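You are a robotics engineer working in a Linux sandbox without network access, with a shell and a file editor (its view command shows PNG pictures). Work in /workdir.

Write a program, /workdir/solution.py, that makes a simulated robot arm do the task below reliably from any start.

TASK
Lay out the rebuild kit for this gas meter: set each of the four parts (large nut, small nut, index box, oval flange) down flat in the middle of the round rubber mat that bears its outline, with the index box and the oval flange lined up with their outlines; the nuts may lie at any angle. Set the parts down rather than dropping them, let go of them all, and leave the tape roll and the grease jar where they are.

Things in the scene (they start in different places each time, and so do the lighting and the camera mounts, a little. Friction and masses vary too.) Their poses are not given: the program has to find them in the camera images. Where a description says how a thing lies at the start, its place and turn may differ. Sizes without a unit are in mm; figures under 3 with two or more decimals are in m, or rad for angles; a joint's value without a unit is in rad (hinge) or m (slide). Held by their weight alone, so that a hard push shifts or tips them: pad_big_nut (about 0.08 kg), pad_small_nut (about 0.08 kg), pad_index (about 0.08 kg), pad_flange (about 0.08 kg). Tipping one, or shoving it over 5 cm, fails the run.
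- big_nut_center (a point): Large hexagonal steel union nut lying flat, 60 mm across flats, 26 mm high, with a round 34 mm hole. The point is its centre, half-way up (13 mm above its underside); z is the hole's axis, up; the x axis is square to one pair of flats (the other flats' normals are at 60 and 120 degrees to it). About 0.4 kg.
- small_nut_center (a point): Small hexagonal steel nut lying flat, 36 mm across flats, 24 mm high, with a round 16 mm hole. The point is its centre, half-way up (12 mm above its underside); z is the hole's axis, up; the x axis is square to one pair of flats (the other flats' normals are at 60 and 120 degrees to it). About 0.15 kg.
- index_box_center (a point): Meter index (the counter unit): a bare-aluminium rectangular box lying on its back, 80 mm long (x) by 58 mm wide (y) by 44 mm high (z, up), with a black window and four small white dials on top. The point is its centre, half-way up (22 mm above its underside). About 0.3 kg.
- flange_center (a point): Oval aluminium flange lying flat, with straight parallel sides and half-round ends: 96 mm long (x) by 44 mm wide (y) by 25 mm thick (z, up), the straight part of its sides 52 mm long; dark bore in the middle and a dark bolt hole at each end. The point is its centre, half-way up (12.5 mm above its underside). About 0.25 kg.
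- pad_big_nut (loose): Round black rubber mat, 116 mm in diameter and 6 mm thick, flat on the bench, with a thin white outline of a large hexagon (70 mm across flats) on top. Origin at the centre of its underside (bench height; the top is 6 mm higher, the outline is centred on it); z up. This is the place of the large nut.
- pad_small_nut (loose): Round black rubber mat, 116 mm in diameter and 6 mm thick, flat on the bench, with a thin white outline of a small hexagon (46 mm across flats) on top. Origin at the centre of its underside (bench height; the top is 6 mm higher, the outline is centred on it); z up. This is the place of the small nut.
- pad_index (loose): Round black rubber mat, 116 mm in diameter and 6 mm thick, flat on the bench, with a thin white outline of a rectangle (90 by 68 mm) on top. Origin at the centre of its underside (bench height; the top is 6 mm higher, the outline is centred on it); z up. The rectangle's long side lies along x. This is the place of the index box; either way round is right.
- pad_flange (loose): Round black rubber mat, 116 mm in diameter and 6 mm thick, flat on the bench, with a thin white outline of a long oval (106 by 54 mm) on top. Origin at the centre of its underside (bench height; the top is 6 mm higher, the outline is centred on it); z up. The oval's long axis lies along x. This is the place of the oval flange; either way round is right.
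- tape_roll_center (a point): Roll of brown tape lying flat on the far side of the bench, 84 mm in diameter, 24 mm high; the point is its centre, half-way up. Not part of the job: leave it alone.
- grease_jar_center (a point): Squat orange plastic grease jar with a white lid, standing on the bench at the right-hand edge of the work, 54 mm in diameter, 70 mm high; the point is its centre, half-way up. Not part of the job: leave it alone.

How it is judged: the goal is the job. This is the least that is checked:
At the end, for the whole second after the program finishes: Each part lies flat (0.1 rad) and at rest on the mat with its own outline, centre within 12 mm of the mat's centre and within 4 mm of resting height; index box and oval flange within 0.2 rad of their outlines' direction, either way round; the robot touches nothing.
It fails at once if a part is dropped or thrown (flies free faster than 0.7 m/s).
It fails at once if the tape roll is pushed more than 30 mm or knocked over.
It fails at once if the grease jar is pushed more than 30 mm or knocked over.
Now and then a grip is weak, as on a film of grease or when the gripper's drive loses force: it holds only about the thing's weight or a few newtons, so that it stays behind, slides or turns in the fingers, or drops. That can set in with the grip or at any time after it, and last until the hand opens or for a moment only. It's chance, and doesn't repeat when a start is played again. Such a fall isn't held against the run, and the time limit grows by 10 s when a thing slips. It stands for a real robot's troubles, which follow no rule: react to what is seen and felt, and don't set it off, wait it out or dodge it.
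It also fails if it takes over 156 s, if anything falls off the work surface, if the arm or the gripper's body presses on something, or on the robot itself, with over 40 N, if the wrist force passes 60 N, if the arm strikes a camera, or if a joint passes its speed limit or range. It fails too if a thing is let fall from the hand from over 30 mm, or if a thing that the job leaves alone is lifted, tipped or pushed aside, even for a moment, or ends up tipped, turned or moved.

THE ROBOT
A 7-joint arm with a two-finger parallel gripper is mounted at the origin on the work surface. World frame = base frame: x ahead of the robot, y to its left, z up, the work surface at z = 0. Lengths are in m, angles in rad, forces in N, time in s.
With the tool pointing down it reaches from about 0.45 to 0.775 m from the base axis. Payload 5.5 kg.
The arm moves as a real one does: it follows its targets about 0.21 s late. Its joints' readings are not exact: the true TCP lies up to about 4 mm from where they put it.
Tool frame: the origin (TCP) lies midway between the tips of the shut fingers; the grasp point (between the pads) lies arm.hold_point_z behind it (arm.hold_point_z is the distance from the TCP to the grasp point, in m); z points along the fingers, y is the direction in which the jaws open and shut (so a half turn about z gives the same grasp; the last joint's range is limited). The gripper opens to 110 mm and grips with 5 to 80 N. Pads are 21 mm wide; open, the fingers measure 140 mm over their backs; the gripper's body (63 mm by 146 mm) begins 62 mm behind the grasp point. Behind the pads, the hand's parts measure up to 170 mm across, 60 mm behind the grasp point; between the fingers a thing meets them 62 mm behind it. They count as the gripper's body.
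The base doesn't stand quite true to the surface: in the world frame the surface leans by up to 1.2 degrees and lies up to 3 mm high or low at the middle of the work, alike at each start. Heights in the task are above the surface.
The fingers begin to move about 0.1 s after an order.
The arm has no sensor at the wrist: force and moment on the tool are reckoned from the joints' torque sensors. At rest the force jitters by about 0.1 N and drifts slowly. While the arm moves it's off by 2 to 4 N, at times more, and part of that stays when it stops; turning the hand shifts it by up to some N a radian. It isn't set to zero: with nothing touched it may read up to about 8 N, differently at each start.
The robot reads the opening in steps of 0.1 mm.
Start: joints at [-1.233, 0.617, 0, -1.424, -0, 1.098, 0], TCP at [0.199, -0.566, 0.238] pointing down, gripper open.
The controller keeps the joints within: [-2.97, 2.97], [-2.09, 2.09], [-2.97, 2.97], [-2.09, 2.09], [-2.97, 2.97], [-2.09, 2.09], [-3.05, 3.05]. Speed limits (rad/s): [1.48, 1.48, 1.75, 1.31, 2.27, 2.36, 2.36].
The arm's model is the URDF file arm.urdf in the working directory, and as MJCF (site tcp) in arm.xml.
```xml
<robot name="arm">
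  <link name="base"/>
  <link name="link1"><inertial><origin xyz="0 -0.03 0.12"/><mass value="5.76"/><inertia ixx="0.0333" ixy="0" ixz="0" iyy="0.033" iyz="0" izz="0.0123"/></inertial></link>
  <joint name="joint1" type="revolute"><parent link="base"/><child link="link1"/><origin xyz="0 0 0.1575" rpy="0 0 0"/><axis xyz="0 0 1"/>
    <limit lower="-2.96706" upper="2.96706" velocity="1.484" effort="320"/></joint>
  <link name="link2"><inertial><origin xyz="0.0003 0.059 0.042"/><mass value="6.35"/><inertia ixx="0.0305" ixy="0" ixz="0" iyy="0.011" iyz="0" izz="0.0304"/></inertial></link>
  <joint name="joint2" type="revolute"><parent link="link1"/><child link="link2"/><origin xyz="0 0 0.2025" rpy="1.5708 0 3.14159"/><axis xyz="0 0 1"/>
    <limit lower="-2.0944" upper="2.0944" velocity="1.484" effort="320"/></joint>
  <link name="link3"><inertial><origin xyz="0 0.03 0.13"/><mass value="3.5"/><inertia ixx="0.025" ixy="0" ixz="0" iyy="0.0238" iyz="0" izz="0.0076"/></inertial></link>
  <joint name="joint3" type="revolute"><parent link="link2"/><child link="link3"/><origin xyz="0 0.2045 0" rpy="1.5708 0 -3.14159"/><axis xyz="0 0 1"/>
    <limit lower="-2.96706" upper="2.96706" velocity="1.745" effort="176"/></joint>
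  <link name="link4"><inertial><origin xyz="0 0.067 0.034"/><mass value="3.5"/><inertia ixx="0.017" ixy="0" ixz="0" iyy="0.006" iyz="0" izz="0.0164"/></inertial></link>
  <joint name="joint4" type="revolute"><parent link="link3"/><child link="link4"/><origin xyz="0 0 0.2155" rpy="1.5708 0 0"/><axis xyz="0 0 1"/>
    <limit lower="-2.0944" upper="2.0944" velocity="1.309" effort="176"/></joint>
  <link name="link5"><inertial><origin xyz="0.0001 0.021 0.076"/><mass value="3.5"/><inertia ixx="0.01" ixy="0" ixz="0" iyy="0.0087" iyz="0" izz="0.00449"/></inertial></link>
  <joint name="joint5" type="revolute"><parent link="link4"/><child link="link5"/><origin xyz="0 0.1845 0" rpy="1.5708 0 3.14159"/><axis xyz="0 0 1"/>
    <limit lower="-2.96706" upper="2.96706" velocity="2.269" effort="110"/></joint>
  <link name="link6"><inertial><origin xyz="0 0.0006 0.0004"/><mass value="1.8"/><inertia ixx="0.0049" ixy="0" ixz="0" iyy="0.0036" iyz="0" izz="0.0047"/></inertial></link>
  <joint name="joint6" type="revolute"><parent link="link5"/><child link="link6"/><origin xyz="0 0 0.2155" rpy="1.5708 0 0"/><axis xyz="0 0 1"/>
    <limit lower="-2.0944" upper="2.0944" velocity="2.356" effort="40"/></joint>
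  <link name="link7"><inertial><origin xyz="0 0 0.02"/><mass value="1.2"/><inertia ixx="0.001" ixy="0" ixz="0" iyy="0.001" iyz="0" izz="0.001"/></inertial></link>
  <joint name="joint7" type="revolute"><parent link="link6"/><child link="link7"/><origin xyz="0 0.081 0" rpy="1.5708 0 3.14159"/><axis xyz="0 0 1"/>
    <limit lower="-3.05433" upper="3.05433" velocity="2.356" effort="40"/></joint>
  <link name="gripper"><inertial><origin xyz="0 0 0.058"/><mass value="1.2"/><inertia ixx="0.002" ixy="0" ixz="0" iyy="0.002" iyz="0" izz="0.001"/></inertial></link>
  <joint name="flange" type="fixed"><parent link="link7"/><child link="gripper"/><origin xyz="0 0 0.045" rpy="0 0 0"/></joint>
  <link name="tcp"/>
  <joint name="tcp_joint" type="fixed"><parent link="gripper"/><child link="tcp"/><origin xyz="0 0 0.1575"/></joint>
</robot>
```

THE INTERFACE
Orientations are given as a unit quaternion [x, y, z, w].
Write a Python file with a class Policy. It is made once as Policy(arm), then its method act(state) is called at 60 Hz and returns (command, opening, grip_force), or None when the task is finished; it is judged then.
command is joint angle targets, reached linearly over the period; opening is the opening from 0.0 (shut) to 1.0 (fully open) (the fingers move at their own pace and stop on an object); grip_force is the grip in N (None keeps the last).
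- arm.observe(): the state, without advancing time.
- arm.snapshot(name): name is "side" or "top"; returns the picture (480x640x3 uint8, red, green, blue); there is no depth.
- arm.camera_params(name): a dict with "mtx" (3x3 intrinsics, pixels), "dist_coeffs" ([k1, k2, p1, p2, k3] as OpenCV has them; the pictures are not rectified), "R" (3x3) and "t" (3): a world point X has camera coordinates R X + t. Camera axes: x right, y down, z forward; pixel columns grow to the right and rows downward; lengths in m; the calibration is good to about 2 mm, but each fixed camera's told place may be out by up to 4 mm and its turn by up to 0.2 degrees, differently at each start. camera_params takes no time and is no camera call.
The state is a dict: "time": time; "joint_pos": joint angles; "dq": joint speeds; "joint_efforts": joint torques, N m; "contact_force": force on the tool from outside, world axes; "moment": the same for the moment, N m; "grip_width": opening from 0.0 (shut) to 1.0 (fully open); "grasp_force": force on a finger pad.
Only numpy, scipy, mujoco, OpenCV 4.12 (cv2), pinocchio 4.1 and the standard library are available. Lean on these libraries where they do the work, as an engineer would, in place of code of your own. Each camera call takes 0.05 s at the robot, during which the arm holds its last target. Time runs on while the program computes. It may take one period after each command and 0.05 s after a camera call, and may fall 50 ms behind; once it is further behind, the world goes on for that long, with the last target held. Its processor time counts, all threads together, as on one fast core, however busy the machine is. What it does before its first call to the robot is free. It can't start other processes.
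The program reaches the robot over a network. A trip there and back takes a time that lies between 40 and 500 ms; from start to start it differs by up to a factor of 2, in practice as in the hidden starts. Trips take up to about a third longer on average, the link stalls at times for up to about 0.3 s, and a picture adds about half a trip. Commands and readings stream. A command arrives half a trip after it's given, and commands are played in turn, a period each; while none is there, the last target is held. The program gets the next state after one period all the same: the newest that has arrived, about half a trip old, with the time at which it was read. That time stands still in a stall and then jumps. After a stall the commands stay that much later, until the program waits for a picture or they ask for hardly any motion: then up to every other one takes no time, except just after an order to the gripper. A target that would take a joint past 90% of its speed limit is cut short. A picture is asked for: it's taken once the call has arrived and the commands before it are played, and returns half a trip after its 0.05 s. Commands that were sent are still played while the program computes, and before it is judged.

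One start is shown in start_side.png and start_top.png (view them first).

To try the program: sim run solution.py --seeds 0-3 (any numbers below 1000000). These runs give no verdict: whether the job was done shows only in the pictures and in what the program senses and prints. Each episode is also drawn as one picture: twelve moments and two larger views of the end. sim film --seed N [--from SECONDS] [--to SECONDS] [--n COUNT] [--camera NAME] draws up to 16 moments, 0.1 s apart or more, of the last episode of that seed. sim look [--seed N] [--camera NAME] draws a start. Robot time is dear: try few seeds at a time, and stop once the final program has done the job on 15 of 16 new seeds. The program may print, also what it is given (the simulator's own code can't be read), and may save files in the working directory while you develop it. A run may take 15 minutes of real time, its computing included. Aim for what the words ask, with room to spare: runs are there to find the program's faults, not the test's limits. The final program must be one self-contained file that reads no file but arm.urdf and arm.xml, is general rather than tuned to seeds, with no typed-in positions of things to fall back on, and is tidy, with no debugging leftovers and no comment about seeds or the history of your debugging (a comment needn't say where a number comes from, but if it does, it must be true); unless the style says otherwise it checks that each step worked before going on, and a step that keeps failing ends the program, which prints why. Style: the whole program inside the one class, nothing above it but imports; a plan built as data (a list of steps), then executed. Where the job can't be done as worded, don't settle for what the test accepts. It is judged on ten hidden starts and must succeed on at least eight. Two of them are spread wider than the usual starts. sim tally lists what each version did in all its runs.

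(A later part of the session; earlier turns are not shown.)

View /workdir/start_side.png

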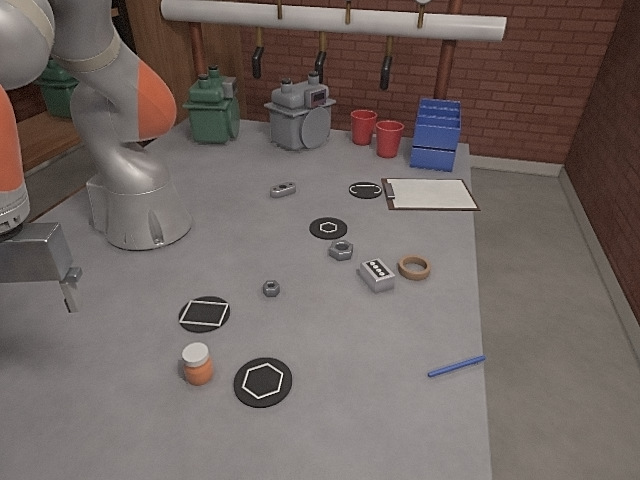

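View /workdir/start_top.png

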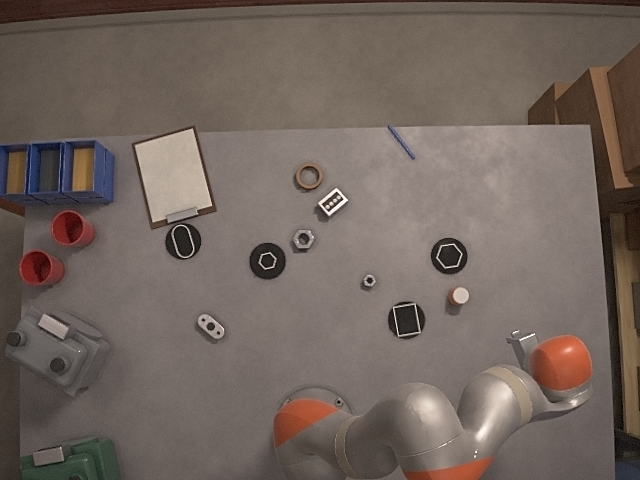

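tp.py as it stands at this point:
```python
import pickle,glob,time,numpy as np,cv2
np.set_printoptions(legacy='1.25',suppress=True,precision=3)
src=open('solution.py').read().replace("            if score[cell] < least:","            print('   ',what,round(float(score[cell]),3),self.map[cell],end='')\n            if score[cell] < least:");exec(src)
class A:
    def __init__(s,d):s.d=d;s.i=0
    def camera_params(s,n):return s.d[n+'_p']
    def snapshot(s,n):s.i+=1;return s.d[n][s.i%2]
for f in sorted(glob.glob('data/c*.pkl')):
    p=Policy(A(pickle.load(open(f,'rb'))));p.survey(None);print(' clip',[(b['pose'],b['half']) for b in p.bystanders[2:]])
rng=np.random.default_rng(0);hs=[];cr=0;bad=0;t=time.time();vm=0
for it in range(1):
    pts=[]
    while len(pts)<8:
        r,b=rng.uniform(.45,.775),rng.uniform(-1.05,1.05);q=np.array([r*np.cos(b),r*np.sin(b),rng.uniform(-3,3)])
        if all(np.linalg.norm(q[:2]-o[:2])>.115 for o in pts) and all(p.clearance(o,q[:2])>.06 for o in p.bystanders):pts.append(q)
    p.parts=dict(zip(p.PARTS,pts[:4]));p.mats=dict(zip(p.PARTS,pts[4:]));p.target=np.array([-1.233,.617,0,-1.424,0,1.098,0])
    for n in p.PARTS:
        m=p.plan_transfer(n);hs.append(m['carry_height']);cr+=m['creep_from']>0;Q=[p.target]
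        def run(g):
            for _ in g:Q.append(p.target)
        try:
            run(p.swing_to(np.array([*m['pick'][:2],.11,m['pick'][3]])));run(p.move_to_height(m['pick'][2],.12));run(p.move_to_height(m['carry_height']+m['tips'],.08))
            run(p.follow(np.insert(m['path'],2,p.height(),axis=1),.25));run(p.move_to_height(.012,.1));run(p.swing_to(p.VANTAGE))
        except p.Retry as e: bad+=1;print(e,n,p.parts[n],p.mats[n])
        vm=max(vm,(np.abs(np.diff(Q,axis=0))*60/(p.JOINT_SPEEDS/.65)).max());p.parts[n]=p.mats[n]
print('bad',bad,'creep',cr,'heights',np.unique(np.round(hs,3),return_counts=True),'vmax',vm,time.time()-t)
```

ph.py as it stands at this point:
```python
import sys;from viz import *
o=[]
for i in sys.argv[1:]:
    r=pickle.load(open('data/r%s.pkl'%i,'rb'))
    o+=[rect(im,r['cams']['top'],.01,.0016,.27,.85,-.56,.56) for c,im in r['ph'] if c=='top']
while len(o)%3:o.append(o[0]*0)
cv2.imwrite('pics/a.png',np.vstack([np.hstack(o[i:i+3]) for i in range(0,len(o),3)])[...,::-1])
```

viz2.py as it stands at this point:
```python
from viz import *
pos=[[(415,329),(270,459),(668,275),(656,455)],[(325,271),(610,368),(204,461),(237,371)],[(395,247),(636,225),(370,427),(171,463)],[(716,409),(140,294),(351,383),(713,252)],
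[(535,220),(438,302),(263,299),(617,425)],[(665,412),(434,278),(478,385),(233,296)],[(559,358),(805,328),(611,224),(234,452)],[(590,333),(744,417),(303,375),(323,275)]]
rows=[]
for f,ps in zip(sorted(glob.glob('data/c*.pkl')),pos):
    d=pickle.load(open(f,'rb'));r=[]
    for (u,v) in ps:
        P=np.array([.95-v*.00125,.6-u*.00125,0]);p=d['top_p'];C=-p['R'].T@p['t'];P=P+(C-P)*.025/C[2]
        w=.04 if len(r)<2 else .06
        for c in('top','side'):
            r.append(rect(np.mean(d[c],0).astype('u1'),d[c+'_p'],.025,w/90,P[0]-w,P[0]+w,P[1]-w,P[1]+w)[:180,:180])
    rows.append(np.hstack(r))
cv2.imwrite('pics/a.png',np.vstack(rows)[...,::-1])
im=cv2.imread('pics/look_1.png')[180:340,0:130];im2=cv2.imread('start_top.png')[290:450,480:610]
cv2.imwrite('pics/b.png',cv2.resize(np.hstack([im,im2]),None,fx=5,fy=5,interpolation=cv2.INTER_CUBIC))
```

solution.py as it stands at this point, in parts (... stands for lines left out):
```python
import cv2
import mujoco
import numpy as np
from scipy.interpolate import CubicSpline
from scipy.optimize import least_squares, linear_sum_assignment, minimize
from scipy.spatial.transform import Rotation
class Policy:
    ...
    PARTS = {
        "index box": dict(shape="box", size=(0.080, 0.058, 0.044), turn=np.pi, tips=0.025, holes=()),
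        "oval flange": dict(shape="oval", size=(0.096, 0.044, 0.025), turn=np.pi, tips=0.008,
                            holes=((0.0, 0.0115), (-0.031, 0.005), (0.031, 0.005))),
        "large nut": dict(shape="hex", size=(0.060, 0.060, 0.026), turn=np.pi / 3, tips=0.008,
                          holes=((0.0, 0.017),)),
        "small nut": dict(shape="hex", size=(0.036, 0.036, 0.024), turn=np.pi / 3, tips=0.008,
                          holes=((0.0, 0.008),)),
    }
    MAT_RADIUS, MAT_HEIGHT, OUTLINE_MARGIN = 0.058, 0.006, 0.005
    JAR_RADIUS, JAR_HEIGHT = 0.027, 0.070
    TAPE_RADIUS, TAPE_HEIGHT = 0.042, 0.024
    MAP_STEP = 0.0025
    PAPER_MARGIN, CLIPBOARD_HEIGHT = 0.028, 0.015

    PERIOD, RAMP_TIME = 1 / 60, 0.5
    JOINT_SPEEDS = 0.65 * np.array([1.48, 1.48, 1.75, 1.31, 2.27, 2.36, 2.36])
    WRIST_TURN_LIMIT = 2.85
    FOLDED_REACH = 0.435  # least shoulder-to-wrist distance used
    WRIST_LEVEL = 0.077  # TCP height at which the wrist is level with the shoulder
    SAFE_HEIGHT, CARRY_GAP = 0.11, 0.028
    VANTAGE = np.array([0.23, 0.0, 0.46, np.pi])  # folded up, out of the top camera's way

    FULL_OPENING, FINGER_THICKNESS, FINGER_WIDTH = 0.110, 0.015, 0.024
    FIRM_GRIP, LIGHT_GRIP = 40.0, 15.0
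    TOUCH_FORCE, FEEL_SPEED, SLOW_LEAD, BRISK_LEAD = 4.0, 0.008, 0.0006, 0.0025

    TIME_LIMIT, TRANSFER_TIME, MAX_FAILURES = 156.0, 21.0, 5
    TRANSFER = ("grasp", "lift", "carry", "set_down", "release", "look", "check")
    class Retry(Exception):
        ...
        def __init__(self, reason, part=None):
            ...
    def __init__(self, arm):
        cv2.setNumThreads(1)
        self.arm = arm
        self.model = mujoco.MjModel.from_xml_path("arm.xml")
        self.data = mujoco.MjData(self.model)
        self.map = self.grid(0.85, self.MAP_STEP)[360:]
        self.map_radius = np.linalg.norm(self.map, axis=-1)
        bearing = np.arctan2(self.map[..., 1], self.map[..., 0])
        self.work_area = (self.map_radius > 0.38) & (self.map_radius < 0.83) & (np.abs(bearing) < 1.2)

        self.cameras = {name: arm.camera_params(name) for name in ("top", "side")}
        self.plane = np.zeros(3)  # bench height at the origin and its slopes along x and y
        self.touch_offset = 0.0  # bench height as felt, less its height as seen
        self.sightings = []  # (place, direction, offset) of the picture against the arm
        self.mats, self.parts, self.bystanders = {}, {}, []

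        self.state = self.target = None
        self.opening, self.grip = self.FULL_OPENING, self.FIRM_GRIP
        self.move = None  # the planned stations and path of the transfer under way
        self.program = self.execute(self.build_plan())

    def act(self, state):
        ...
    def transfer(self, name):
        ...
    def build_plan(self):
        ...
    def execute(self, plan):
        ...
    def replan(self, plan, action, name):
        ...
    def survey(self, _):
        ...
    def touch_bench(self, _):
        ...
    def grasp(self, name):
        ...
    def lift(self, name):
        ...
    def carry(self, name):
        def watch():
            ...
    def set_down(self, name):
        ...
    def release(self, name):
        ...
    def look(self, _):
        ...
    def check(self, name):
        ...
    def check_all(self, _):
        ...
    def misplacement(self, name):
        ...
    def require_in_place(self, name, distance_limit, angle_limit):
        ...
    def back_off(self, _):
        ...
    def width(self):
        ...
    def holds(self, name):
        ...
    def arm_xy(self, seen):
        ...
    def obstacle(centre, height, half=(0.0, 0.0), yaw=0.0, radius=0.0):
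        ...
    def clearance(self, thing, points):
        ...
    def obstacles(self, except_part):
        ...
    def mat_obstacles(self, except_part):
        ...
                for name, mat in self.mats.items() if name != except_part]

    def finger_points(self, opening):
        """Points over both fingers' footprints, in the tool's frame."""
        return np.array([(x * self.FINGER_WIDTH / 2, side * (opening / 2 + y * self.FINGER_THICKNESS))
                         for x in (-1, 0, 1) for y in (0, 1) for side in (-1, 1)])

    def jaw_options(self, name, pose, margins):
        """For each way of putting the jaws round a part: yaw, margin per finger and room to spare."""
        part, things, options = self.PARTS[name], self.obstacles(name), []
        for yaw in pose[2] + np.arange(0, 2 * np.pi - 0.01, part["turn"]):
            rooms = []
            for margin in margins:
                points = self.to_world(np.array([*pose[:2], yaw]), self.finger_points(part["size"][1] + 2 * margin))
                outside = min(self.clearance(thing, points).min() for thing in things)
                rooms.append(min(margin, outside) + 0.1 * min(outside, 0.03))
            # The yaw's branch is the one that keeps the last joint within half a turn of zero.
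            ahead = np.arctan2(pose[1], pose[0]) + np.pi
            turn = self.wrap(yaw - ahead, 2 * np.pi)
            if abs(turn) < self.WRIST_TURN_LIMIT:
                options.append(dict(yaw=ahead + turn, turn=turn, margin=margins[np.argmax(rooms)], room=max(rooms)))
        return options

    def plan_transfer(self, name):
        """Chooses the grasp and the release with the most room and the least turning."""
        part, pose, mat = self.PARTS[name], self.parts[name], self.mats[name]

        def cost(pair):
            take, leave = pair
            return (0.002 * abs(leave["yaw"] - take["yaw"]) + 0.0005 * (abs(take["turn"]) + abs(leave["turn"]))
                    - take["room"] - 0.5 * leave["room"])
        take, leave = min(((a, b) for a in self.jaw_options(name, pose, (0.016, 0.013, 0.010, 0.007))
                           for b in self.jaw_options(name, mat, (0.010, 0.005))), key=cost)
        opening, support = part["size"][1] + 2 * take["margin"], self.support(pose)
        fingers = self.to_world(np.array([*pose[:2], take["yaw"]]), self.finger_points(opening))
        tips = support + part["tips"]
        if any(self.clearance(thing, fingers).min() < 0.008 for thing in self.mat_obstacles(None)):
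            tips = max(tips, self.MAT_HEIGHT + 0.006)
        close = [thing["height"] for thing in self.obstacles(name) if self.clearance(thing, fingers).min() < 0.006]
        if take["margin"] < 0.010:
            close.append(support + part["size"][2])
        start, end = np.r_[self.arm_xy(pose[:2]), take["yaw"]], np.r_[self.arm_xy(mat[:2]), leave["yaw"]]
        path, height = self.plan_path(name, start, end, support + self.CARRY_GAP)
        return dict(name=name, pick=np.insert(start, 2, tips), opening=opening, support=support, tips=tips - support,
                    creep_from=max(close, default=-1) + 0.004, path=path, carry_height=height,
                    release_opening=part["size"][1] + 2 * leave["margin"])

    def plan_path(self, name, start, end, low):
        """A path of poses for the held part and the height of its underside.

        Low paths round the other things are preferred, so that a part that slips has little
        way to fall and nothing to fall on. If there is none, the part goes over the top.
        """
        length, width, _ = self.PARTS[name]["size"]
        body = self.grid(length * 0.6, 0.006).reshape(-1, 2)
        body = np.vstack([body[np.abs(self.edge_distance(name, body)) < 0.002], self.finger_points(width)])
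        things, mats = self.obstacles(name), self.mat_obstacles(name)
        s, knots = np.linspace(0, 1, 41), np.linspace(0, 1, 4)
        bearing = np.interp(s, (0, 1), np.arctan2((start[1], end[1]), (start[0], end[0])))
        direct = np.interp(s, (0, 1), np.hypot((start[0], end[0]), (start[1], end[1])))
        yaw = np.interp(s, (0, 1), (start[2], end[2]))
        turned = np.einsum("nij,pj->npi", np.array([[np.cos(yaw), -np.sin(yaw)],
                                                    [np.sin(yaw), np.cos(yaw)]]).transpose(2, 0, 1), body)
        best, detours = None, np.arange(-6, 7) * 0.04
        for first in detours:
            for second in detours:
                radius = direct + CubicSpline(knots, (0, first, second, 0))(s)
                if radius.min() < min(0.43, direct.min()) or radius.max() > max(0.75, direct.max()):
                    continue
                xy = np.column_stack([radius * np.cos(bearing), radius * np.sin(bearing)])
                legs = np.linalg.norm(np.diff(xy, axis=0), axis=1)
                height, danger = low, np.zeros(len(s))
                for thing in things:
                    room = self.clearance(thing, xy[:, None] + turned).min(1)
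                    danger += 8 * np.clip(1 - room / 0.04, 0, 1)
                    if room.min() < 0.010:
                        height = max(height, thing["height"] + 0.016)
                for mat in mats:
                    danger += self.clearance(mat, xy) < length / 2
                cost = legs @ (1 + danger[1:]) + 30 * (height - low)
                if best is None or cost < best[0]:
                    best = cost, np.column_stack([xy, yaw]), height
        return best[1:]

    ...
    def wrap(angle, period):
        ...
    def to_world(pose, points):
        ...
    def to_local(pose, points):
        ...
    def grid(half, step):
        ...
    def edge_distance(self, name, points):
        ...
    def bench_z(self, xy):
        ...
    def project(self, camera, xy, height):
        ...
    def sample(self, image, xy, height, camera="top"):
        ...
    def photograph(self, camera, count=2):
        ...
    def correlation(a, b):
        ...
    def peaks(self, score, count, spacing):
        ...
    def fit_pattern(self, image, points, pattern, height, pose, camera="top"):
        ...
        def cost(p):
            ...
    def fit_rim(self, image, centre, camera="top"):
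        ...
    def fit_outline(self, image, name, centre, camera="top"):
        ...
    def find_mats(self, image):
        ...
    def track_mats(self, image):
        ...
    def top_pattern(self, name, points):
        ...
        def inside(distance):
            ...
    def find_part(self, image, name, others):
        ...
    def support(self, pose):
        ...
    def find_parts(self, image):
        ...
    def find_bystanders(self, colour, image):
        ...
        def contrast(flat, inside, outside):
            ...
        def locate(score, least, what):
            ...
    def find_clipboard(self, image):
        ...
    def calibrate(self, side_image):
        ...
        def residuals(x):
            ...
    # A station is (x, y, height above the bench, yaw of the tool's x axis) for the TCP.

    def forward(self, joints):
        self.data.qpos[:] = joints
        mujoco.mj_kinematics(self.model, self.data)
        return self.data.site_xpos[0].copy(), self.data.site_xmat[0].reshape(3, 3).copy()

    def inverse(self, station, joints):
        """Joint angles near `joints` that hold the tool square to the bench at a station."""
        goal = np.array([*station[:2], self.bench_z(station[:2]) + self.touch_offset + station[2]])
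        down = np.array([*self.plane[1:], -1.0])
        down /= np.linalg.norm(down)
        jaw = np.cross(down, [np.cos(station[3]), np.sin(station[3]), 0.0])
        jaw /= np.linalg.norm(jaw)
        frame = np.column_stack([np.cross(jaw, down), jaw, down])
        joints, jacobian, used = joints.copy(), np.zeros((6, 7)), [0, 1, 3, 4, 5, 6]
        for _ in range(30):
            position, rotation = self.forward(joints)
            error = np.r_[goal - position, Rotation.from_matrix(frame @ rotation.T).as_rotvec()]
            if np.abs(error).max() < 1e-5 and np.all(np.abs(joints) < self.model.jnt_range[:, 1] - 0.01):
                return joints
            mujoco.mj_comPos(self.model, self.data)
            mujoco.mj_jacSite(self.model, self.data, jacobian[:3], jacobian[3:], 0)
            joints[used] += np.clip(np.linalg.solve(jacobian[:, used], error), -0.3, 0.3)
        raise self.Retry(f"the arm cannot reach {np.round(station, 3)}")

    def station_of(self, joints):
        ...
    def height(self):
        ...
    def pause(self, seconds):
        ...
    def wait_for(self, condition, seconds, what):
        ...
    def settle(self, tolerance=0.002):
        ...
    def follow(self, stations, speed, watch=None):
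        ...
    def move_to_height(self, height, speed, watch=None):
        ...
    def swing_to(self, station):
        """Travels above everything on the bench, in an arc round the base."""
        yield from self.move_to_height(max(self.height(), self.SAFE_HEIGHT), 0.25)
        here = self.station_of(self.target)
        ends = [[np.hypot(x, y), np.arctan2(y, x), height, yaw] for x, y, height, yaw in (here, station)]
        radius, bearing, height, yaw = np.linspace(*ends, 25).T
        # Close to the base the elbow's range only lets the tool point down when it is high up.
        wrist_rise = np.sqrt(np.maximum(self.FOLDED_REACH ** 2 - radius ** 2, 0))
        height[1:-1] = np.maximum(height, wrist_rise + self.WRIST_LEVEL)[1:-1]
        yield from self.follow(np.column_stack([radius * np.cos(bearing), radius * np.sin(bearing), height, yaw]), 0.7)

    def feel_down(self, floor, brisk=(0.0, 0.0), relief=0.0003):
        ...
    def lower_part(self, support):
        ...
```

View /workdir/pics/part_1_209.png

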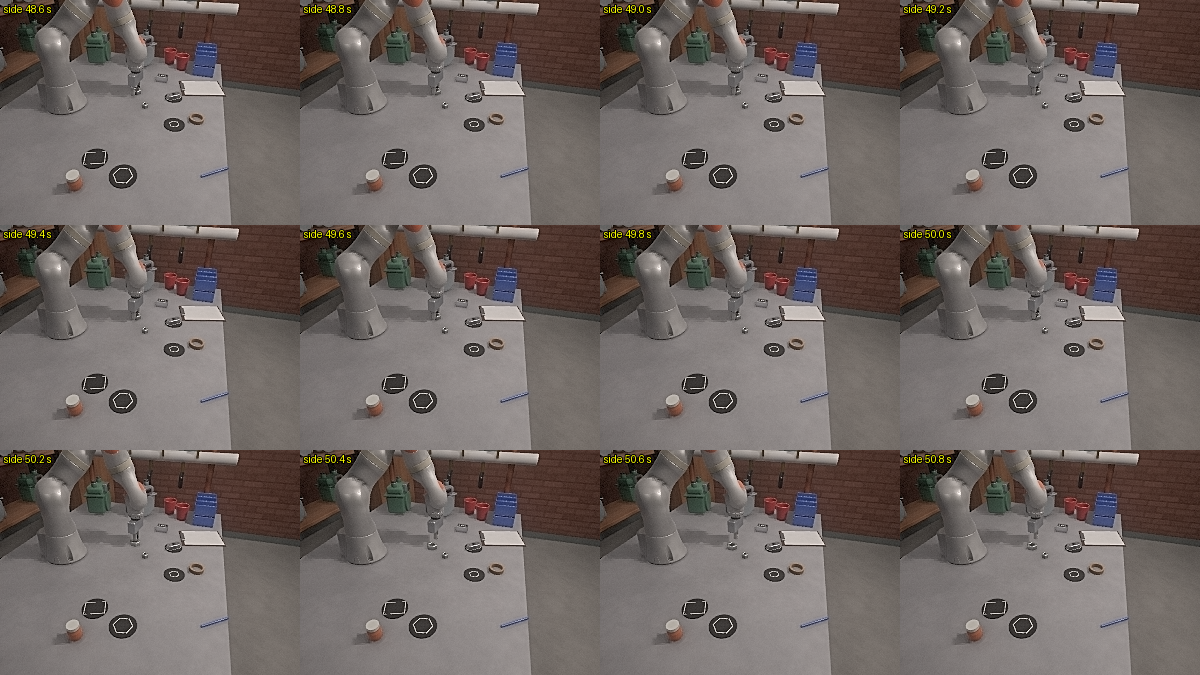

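```bash
cd /workdir; python3 - <<'E'
s=open('solution.py').read()
def R(a,b):
    global s
    assert s.count(a)==1,a
    s=s.replace(a,b)
R('''    FOLDED_REACH = 0.435  # least shoulder-to-wrist distance used
    WRIST_LEVEL = 0.077  # TCP height at which the wrist is level with the shoulder
''','''    SHOULDER_HEIGHT, HAND_LENGTH = 0.36, 0.2835  # the hand is measured from the wrist to the TCP
    WRIST_REACH = np.array([0.425, 0.795])  # least and greatest shoulder-to-wrist distance used
''')
R("np.array([0.23, 0.0, 0.46, np.pi])","np.array([0.19, -0.13, 0.46, np.pi - 0.6])")
R("(self.map_radius > 0.38)","(self.map_radius > 0.34)")
R('''        # Close to the base the elbow's range only lets the tool point down when it is high up.
        wrist_rise = np.sqrt(np.maximum(self.FOLDED_REACH ** 2 - radius ** 2, 0))
        height[1:-1] = np.maximum(height, wrist_rise + self.WRIST_LEVEL)[1:-1]
''','')
R('''    def inverse(self, station, joints):
        """Joint angles near `joints` that hold the tool square to the bench at a station."""
''','''    def lean(self, xy, height):
        """The tool's sideways slope: zero, except where the arm cannot reach pointing straight down."""
        radius, rise = np.linalg.norm(xy), height + self.HAND_LENGTH - self.SHOULDER_HEIGHT
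        wrist = np.clip(radius, *np.sqrt(np.maximum(self.WRIST_REACH ** 2 - rise ** 2, 0)))
        return xy / radius * np.tan((radius - wrist) / self.HAND_LENGTH)

    def inverse(self, station, joints):
        """Joint angles near `joints` that put the tool at a station, square to the bench if possible."""
''')
R("np.array([*self.plane[1:], -1.0])","np.array([*(self.plane[1:] + self.lean(station[:2], station[2])), -1.0])")
R('''                rooms.append(min(margin, outside) + 0.1 * min(outside, 0.03))
''','''                rooms.append(min(margin, outside) + 0.1 * min(outside, 0.03) - self.dip(pose, points))
''')
R('''    def jaw_options(''','''    def dip(self, pose, fingers):
        """How far the lowest of the finger points lies below the TCP because the tool leans."""
        return np.abs((fingers - pose[:2]) @ self.lean(pose[:2], 0.0)).max()

    def jaw_options(''')
R('''        tips = support + part["tips"]
        if any(self.clearance(thing, fingers).min() < 0.008 for thing in self.mat_obstacles(None)):
            tips = max(tips, self.MAT_HEIGHT + 0.006)
''','''        over_mat = any(self.clearance(thing, fingers).min() < 0.008 for thing in self.mat_obstacles(None))
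        tips = max(support + part["tips"], self.MAT_HEIGHT * over_mat + 0.006 + self.dip(pose, fingers))
''')
R("min(0.43, direct.min())","min(0.44, direct.min())")
open('solution.py','w').write(s)
E
sed -i 's/range(1)/range(25)/; s/uniform(.45,.775)/uniform(.35,.82)/' tp.py; OMP_NUM_THREADS=1 python3 tp.py | tail -8
cat solution.py dbg_tail.txt > dbg.py
cat dbg.py - > inj.py <<'E'
_Q=Policy
class Policy(_Q):
    def plan_transfer(s,n):
        s.done=getattr(s,'done',set())
        if n in s.done or n not in('large nut','oval flange'): return super().plan_transfer(n)
        s.done.add(n);keep=s.mats[n].copy()
        c=[np.array([.37*np.cos(b),.37*np.sin(b),b+1.2]) for b in np.arange(-.5,.51,.1)]
        s.mats[n]=max(c,key=lambda p:min(.09,*(s.clearance(t,p[:2]) for t in s.obstacles(n)+s.mat_obstacles(None)))-.01*abs(p[1]))
        m=super().plan_transfer(n);s.mats[n]=keep;s.fake=True;return m
    def lower_part(s,sup):
        if getattr(s,'fake',0): sup=0.;s.fake=False
        return super().lower_part(sup)
E
sim run inj.py --seeds 209
```

```text
    tape roll 0.082 [0.77 0.02]    grease jar 10.608 [ 0.323 -0.323] clip [(array([0.774, 0.434, 0.249]), array([0.131, 0.128]))]
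    tape roll 0.093 [0.72  0.013]    grease jar 12.719 [ 0.495 -0.34 ] clip [(array([0.768, 0.432, 0.245]), array([0.137, 0.128]))]
    tape roll 0.097 [0.777 0.045]    grease jar 15.262 [ 0.385 -0.455] clip [(array([0.774, 0.433, 0.241]), array([0.13 , 0.128]))]
    tape roll 0.083 [ 0.768 -0.035]    grease jar 19.047 [ 0.422 -0.497] clip [(array([0.774, 0.432, 0.245]), array([0.13 , 0.128]))]
    tape roll 0.096 [ 0.768 -0.015]    grease jar 17.494 [ 0.36  -0.532] clip [(array([0.767, 0.431, 0.245]), array([0.138, 0.128]))]
    tape roll 0.069 [0.753 0.022]    grease jar 17.627 [ 0.415 -0.487] clip [(array([0.775, 0.434, 0.249]), array([0.13 , 0.128]))]
    tape roll 0.091 [ 0.748 -0.018]    grease jar 22.965 [ 0.365 -0.435] clip [(array([0.774, 0.433, 0.245]), array([0.13 , 0.127]))]
bad 0 creep 0 heights (array([0.028, 0.04 , 0.047, 0.048, 0.086]), array([93,  2,  2,  1,  2])) vmax 0.749430960932954 9.920429944992065
seed 209: ran (136.54 s, 8.13 s of it while the program computed)
  peaks (forces smoothed over 0.04 s; joint_speed as a share of its limit): {'wrist_N': 28.84, 'joint_speed': 0.65}
  printed:
    id 5063483
      12.0 touch -1.7 [ 0.002 -0.     0.007] [0.88, 0.92, 0.92, 0.92]
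      29.7 oval flange err mm [-261.8 -253.9] ang 0.537 match [0.88, 0.93, 0.92, 0.92] bias [0. 0.] w43.6 open76 creep0 carry28 dz-1.7
    29.7 s: check failed: the oval flange lies 364.7 mm and 0.54 rad off its outline
      45.7 oval flange err mm [ 4.6 -4.3] ang 0.002 match [0.88, 0.85, 0.92, 0.92] bias [ 2.3 -0.9] w44.0 open76 creep0 carry28 dz6.5
    45.7 s: check failed: the oval flange lies 6.3 mm and 0.00 rad off its outline
      61.2 oval flange err mm [-0.9  1.2] ang 0.002 match [0.88, 0.88, 0.92, 0.92] bias [ 3. -7.] w43.7 open76 creep0 carry34 dz4.4
      79.7 large nut err mm [-158.   423.7] ang -0.005 match [0.88, 0.88, 0.92, 0.91] bias [ 2.7 -3.8] w59.5 open92 creep0 carry28 dz-1.8
    79.7 s: check failed: the large nut lies 452.2 mm and 0.00 rad off its outline
      96.5 large nut err mm [0.1 2.4] ang -0.001 match [0.88, 0.88, 0.92, 0.92] bias [ 2.4 -4.4] w59.5 open92 creep0 carry28 dz5.2
      117.4 index box err mm [-1.7  0.8] ang -0.003 match [0.8, 0.88, 0.92, 0.91] bias [ 2.9 -3.1] w57.5 open90 creep0 carry40 dz-3.5
      133.9 small nut err mm [-1.  -1.4] ang 0.061 match [0.8, 0.88, 0.92, 0.89] bias [ 3.4 -3.7] w35.6 open68 creep0 carry28 dz0.6
    Done: index box 1.9 mm, 0.01 rad off; oval flange 1.5 mm, 0.00 rad off; large nut 2.6 mm, 0.00 rad off; small nut 1.8 mm, 0.00 rad off
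      final [1.9, 1.5, 2.6, 1.8] mats moved [0.1, 0.2, 0.1, 0.1]
seed 209 drawn, picture: /workdir/pics/film_36_209.png
1 run
```

```bash
cd /workdir; awk 'length>120' solution.py; sim run solution.py --seeds 300-307 | grep -v drawn
```

```text
seed 300: ran (94.03 s, 6.08 s of it while the program computed)
  peaks (forces smoothed over 0.04 s; joint_speed as a share of its limit): {'wrist_N': 30.31, 'joint_speed': 0.64}
  printed:
    53.0 s: lift failed: the index box stayed behind
    Done: index box 2.5 mm, 0.01 rad off; oval flange 2.1 mm, 0.01 rad off; large nut 0.5 mm, 0.00 rad off; small nut 3.8 mm, 0.00 rad off
seed 301: ran (100.31 s, 6.09 s of it while the program computed)
  peaks (forces smoothed over 0.04 s; joint_speed as a share of its limit): {'wrist_N': 31.44, 'joint_speed': 0.65}
  printed:
    81.0 s: check failed: the small nut lies 7.9 mm and 0.00 rad off its outline
    Done: index box 1.5 mm, 0.01 rad off; oval flange 2.5 mm, 0.01 rad off; large nut 4.5 mm, 0.00 rad off; small nut 2.0 mm, 0.00 rad off
seed 302: ran (82.36 s, 5.08 s of it while the program computed)
  peaks (forces smoothed over 0.04 s; joint_speed as a share of its limit): {'wrist_N': 31.15, 'joint_speed': 0.65}
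  printed:
    Done: index box 4.0 mm, 0.00 rad off; oval flange 3.3 mm, 0.03 rad off; large nut 4.0 mm, 0.00 rad off; small nut 3.0 mm, 0.00 rad off
seed 303: ran (94.36 s, 6.09 s of it while the program computed)
  peaks (forces smoothed over 0.04 s; joint_speed as a share of its limit): {'wrist_N': 27.56, 'joint_speed': 0.65}
  printed:
    59.3 s: check failed: the index box lies 5.9 mm and 0.01 rad off its outline
    Done: index box 1.1 mm, 0.00 rad off; oval flange 2.0 mm, 0.00 rad off; large nut 1.4 mm, 0.00 rad off; small nut 3.5 mm, 0.00 rad off
seed 304: ran (81.79 s, 4.88 s of it while the program computed)
  peaks (forces smoothed over 0.04 s; joint_speed as a share of its limit): {'wrist_N': 29.97, 'joint_speed': 0.65}
  printed:
    Done: index box 0.8 mm, 0.00 rad off; oval flange 2.4 mm, 0.00 rad off; large nut 2.2 mm, 0.00 rad off; small nut 0.8 mm, 0.00 rad off
seed 305: ran (95.39 s, 5.1 s of it while the program computed)
  peaks (forces smoothed over 0.04 s; joint_speed as a share of its limit): {'wrist_N': 28.06, 'joint_speed': 0.64}
  printed:
    Done: index box 3.2 mm, 0.00 rad off; oval flange 1.6 mm, 0.00 rad off; large nut 2.9 mm, 0.00 rad off; small nut 0.6 mm, 0.00 rad off
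seed 306: ran (140.19 s, 8.72 s of it while the program computed)
  peaks (forces smoothed over 0.04 s; joint_speed as a share of its limit): {'wrist_N': 31.61, 'joint_speed': 0.65}
  printed:
    16.8 s: lift failed: the oval flange stayed behind
    28.1 s: lift failed: the oval flange stayed behind
    51.5 s: check failed: the oval flange lies 6.9 mm and 0.01 rad off its outline
    85.8 s: check failed: the large nut lies 5.4 mm and 0.00 rad off its outline
    Done: index box 1.3 mm, 0.00 rad off; oval flange 0.5 mm, 0.01 rad off; large nut 1.7 mm, 0.00 rad off; small nut 1.8 mm, 0.00 rad off
seed 307: ran (85.89 s, 5.04 s of it while the program computed)
  peaks (forces smoothed over 0.04 s; joint_speed as a share of its limit): {'wrist_N': 31.85, 'joint_speed': 0.64}
  printed:
    Done: index box 0.2 mm, 0.00 rad off; oval flange 4.3 mm, 0.01 rad off; large nut 1.6 mm, 0.00 rad off; small nut 3.7 mm, 0.00 rad off
8 run
```

```bash
cd /workdir; sim run solution.py --seeds 308-315 | grep -v drawn
```

```text
seed 308: ran (99.46 s, 6.03 s of it while the program computed)
  peaks (forces smoothed over 0.04 s; joint_speed as a share of its limit): {'wrist_N': 29.6, 'joint_speed': 0.65}
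  printed:
    35.3 s: lift failed: the large nut stayed behind
    No touch was felt under the small nut, though it is lower than its mat: it slid in the fingers.
    Done: index box 3.7 mm, 0.01 rad off; oval flange 1.9 mm, 0.03 rad off; large nut 1.4 mm, 0.00 rad off; small nut 3.5 mm, 0.00 rad off
seed 309: ran (84.21 s, 5.14 s of it while the program computed)
  peaks (forces smoothed over 0.04 s; joint_speed as a share of its limit): {'wrist_N': 27.64, 'joint_speed': 0.65}
  printed:
    Done: index box 1.6 mm, 0.01 rad off; oval flange 3.5 mm, 0.02 rad off; large nut 4.5 mm, 0.00 rad off; small nut 3.4 mm, 0.00 rad off
seed 310: ran (86.35 s, 5.02 s of it while the program computed)
  peaks (forces smoothed over 0.04 s; joint_speed as a share of its limit): {'wrist_N': 28.19, 'joint_speed': 0.65}
  printed:
    Done: index box 1.9 mm, 0.01 rad off; oval flange 0.3 mm, 0.02 rad off; large nut 0.6 mm, 0.00 rad off; small nut 2.9 mm, 0.00 rad off
seed 311: ran (78.87 s, 5.16 s of it while the program computed)
  peaks (forces smoothed over 0.04 s; joint_speed as a share of its limit): {'wrist_N': 31.72, 'joint_speed': 0.65}
  printed:
    Done: index box 1.6 mm, 0.00 rad off; oval flange 0.9 mm, 0.01 rad off; large nut 1.0 mm, 0.00 rad off; small nut 1.9 mm, 0.00 rad off
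seed 312: ran (101.92 s, 6.15 s of it while the program computed)
  peaks (forces smoothed over 0.04 s; joint_speed as a share of its limit): {'wrist_N': 26.73, 'joint_speed': 0.65}
  printed:
    30.6 s: check failed: the oval flange lies 6.4 mm and 0.02 rad off its outline
    Done: index box 2.3 mm, 0.01 rad off; oval flange 0.7 mm, 0.01 rad off; large nut 2.3 mm, 0.00 rad off; small nut 2.8 mm, 0.00 rad off
seed 313: ran (86.26 s, 5.08 s of it while the program computed)
  peaks (forces smoothed over 0.04 s; joint_speed as a share of its limit): {'wrist_N': 28.68, 'joint_speed': 0.65}
  printed:
    Done: index box 2.2 mm, 0.00 rad off; oval flange 2.2 mm, 0.01 rad off; large nut 3.6 mm, 0.00 rad off; small nut 1.6 mm, 0.00 rad off
seed 314: ran (77.54 s, 5.2 s of it while the program computed)
  peaks (forces smoothed over 0.04 s; joint_speed as a share of its limit): {'wrist_N': 33.71, 'joint_speed': 0.65}
  printed:
    Done: index box 1.4 mm, 0.00 rad off; oval flange 1.2 mm, 0.02 rad off; large nut 0.6 mm, 0.00 rad off; small nut 1.0 mm, 0.00 rad off
seed 315: ran (98.22 s, 6.17 s of it while the program computed)
  peaks (forces smoothed over 0.04 s; joint_speed as a share of its limit): {'wrist_N': 27.99, 'joint_speed': 0.65}
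  printed:
    73.6 s: lift failed: the small nut stayed behind
    Done: index box 3.4 mm, 0.00 rad off; oval flange 4.5 mm, 0.01 rad off; large nut 0.8 mm, 0.00 rad off; small nut 1.3 mm, 0.00 rad off
8 run
```

```bash
cd /workdir; python3 - <<'E'
import cv2,glob,numpy as np
o=[];q=[]
for s in range(300,316):
    im=cv2.imread(glob.glob('pics/film_*_%d.png'%s)[0])
    c=im[675+135:675+330,110:480].copy();c=cv2.resize(c,None,fx=1.35,fy=1.35,interpolation=cv2.INTER_CUBIC);cv2.putText(c,str(s),(5,250),0,.6,(0,255,255),2);o.append(c)
    a=im[0:225,0:300];b=im[450:675,900:1200];d=np.clip(cv2.absdiff(a,b).astype(int)*4,0,255).astype('u1');d=cv2.addWeighted(b,.6,d*np.array([0,1,0],'u1'),1,0)
    q.append(cv2.resize(d[60:225,40:260],None,fx=2,fy=2))
cv2.imwrite('pics/a.png',np.vstack([np.hstack(o[i:i+4]) for i in range(0,16,4)]))
cv2.imwrite('pics/b.png',np.vstack([np.hstack(q[i:i+4]) for i in range(0,16,4)]))
E
sim tally | tail -20; grep -niE "seed|dbg|debug|pickle" solution.py
```

View /workdir/pics/a.png

View /workdir/pics/b.png

```text
version 1, cap.py: 8 runs, on seeds 0-7; peak wrist force 0 N, highest fall 0 mm, largest shift of a thing to be left alone 0 mm
version 2, probe.py: 1 runs, on seeds 0; peak wrist force 60 N, highest fall 0 mm, largest shift of a thing to be left alone 0 mm
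version 3, probe.py: 1 runs, on seeds 0; peak wrist force 22 N, highest fall 0 mm, largest shift of a thing to be left alone 0 mm
version 4, dbg.py: 2 runs, on seeds 0-1; peak wrist force 21 N, highest fall 0 mm, largest shift of a thing to be left alone 0 mm
version 5, dbg.py: 4 runs, on seeds 2-5; peak wrist force 31 N, highest fall 0 mm, largest shift of a thing to be left alone 0 mm
version 6, inj.py: 1 runs, on seeds 6; peak wrist force 31 N, highest fall 0 mm, largest shift of a thing to be left alone 0 mm
version 7, dbg.py: 4 runs, on seeds 7-10; peak wrist force 33 N, highest fall 0 mm, largest shift of a thing to be left alone 0 mm
version 8, solution.py: 4 runs, on seeds 100-103; peak wrist force 30 N, highest fall 0 mm, largest shift of a thing to be left alone 0 mm
version 9, solution.py: 10 runs, on seeds 200-209; peak wrist force 32 N, highest fall 0 mm, largest shift of a thing to be left alone 0 mm
version 10, inj.py: 1 runs, on seeds 209; peak wrist force 29 N, highest fall 2 mm, largest shift of a thing to be left alone 0 mm
version 11, solution.py as it stands: 16 runs, on seeds 300-315; peak wrist force 34 N, highest fall 0 mm, largest shift of a thing to be left alone 0 mm
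```

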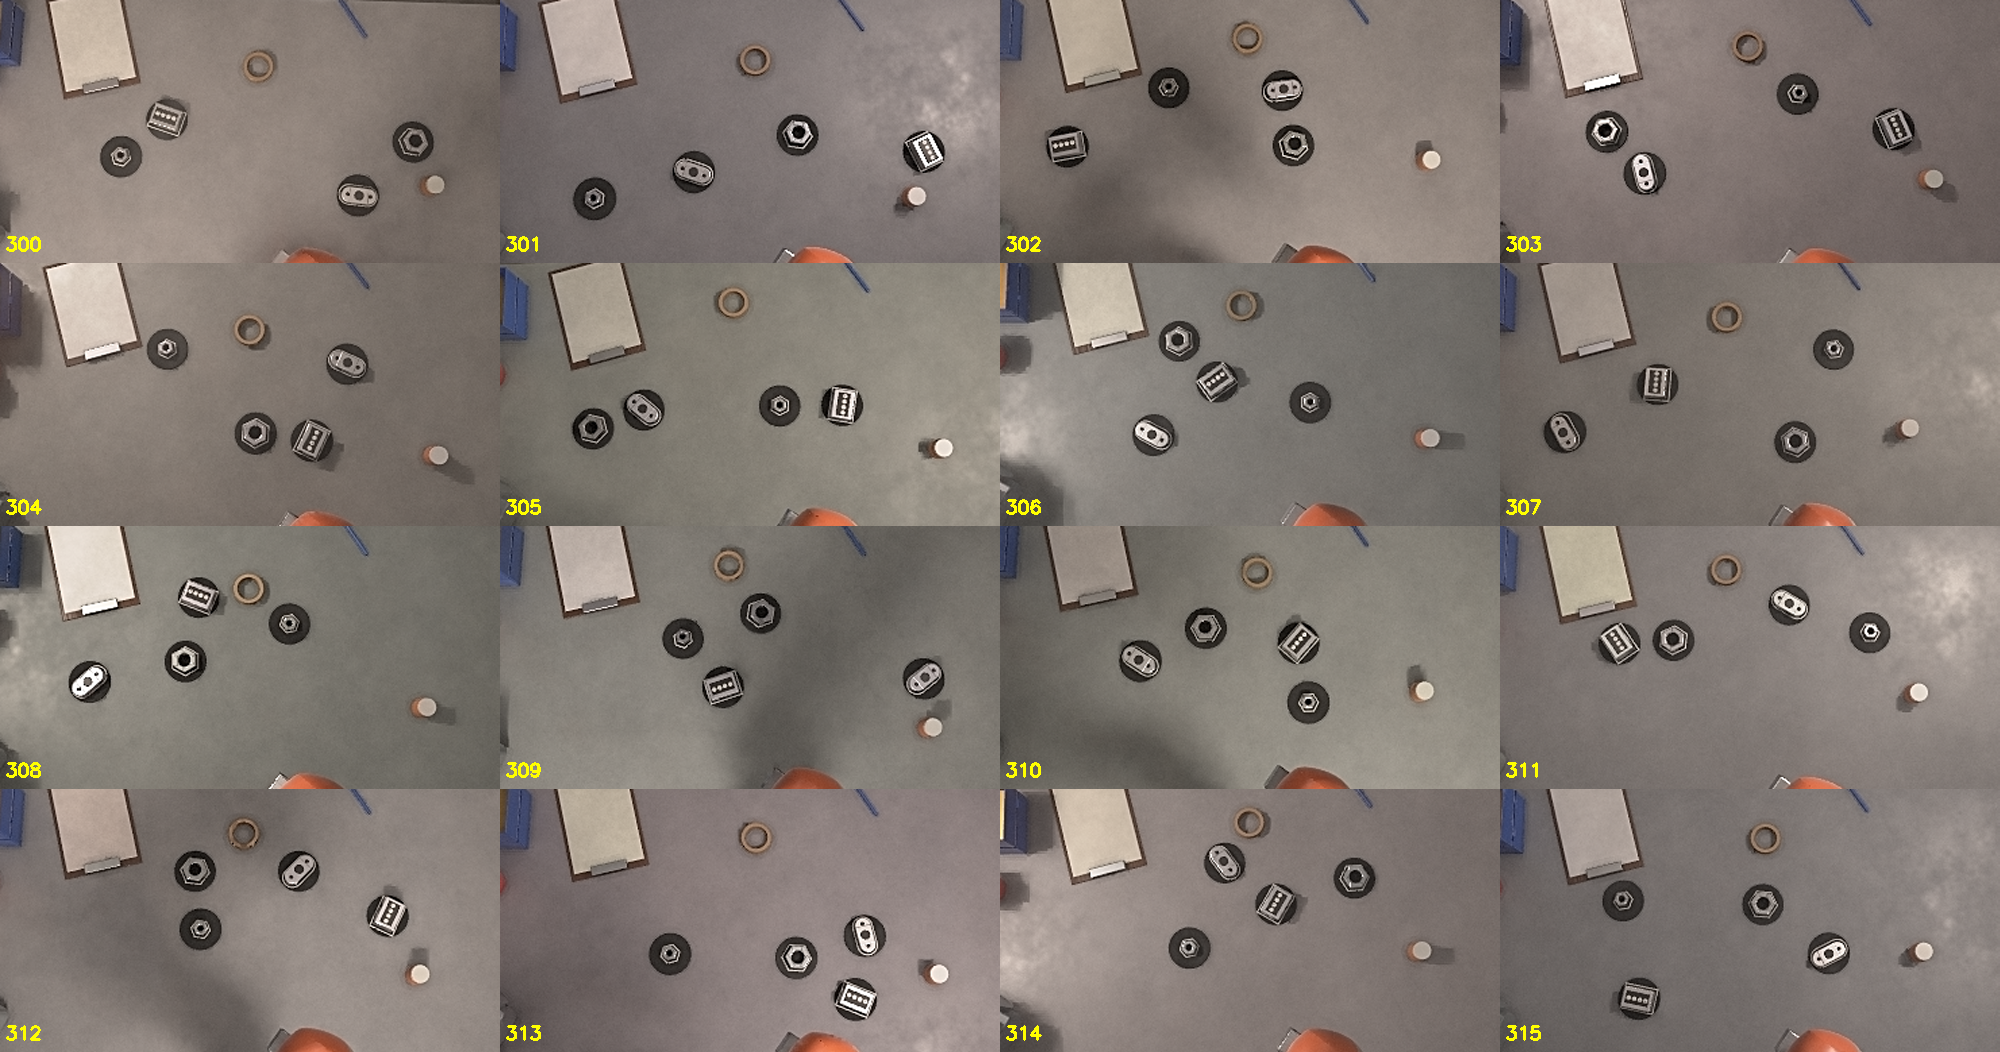

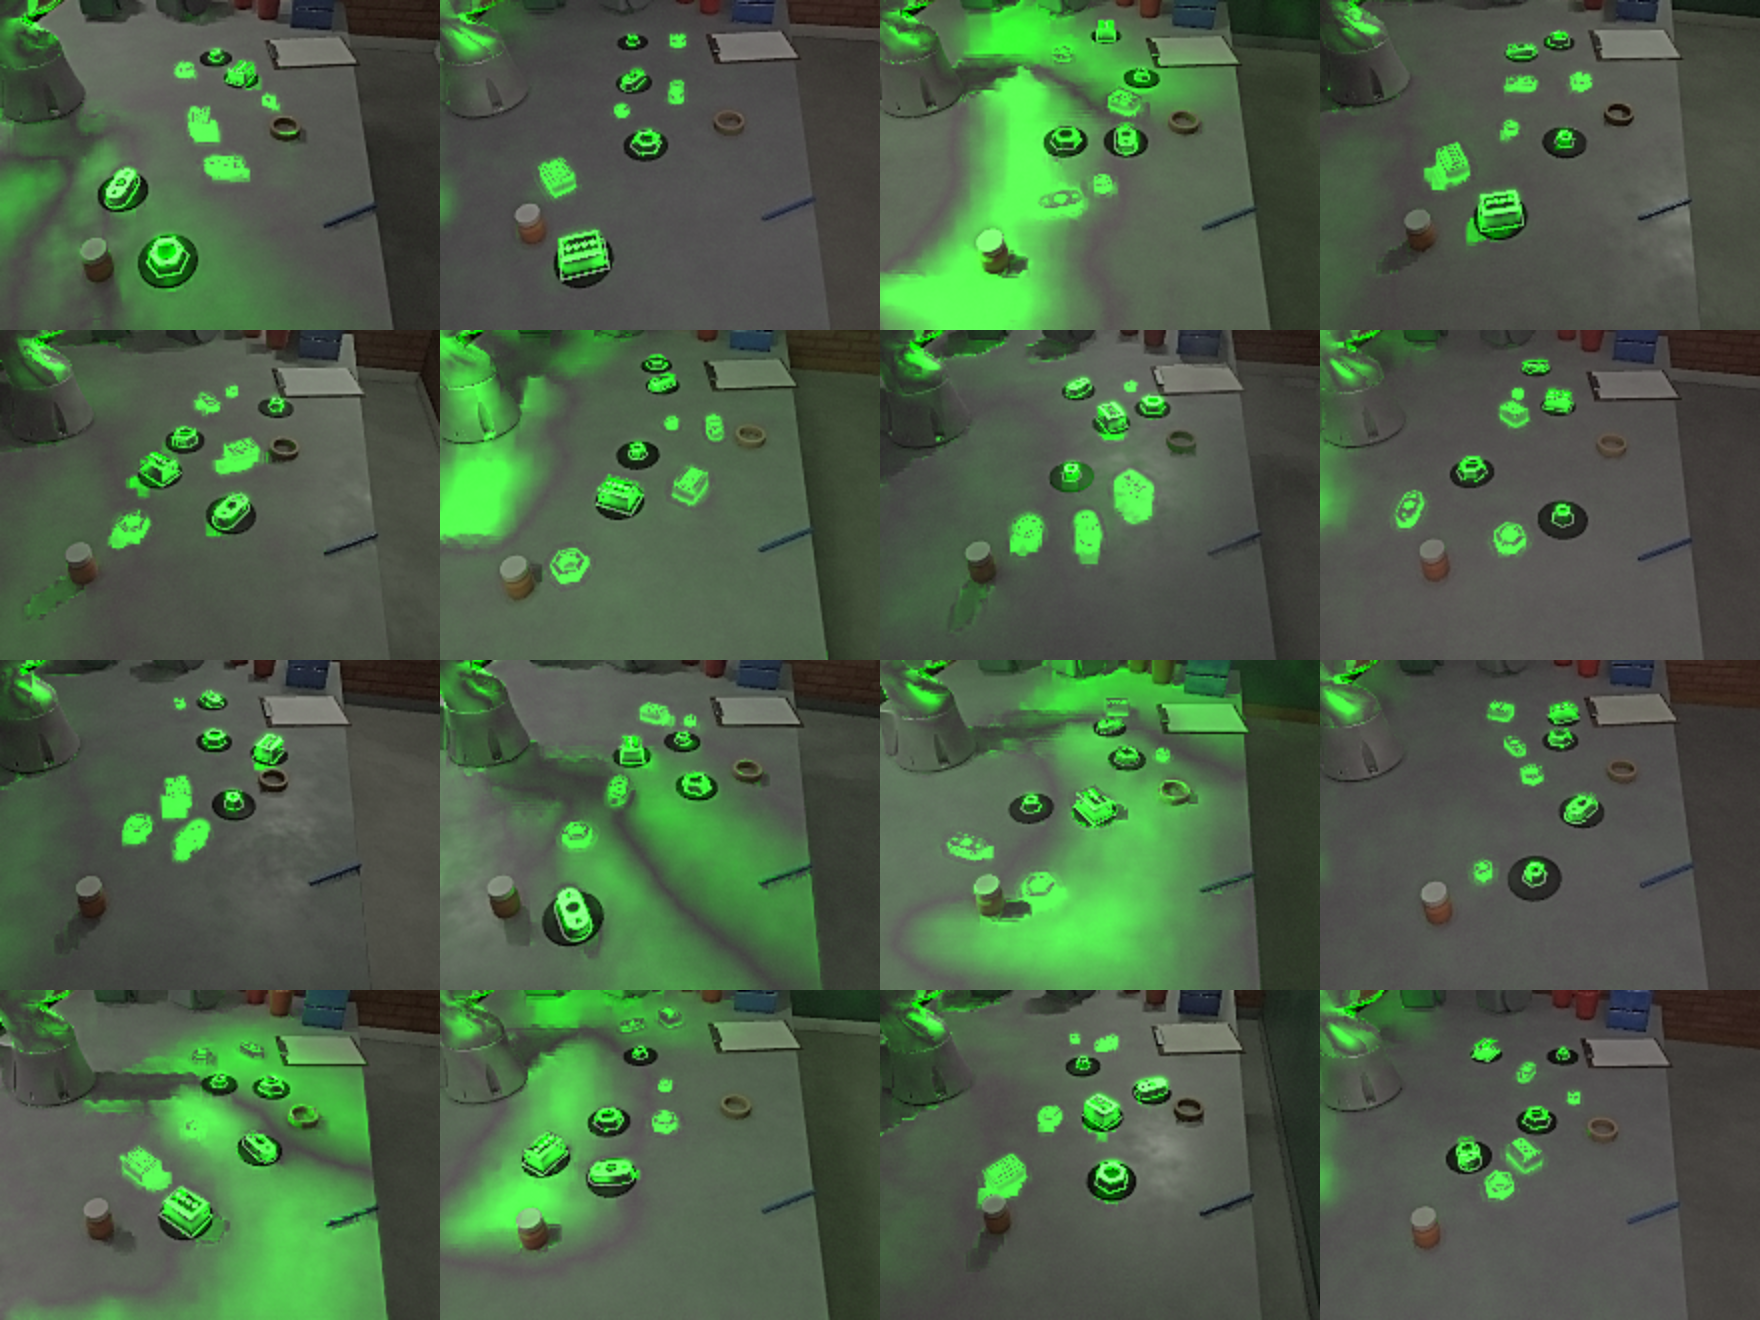

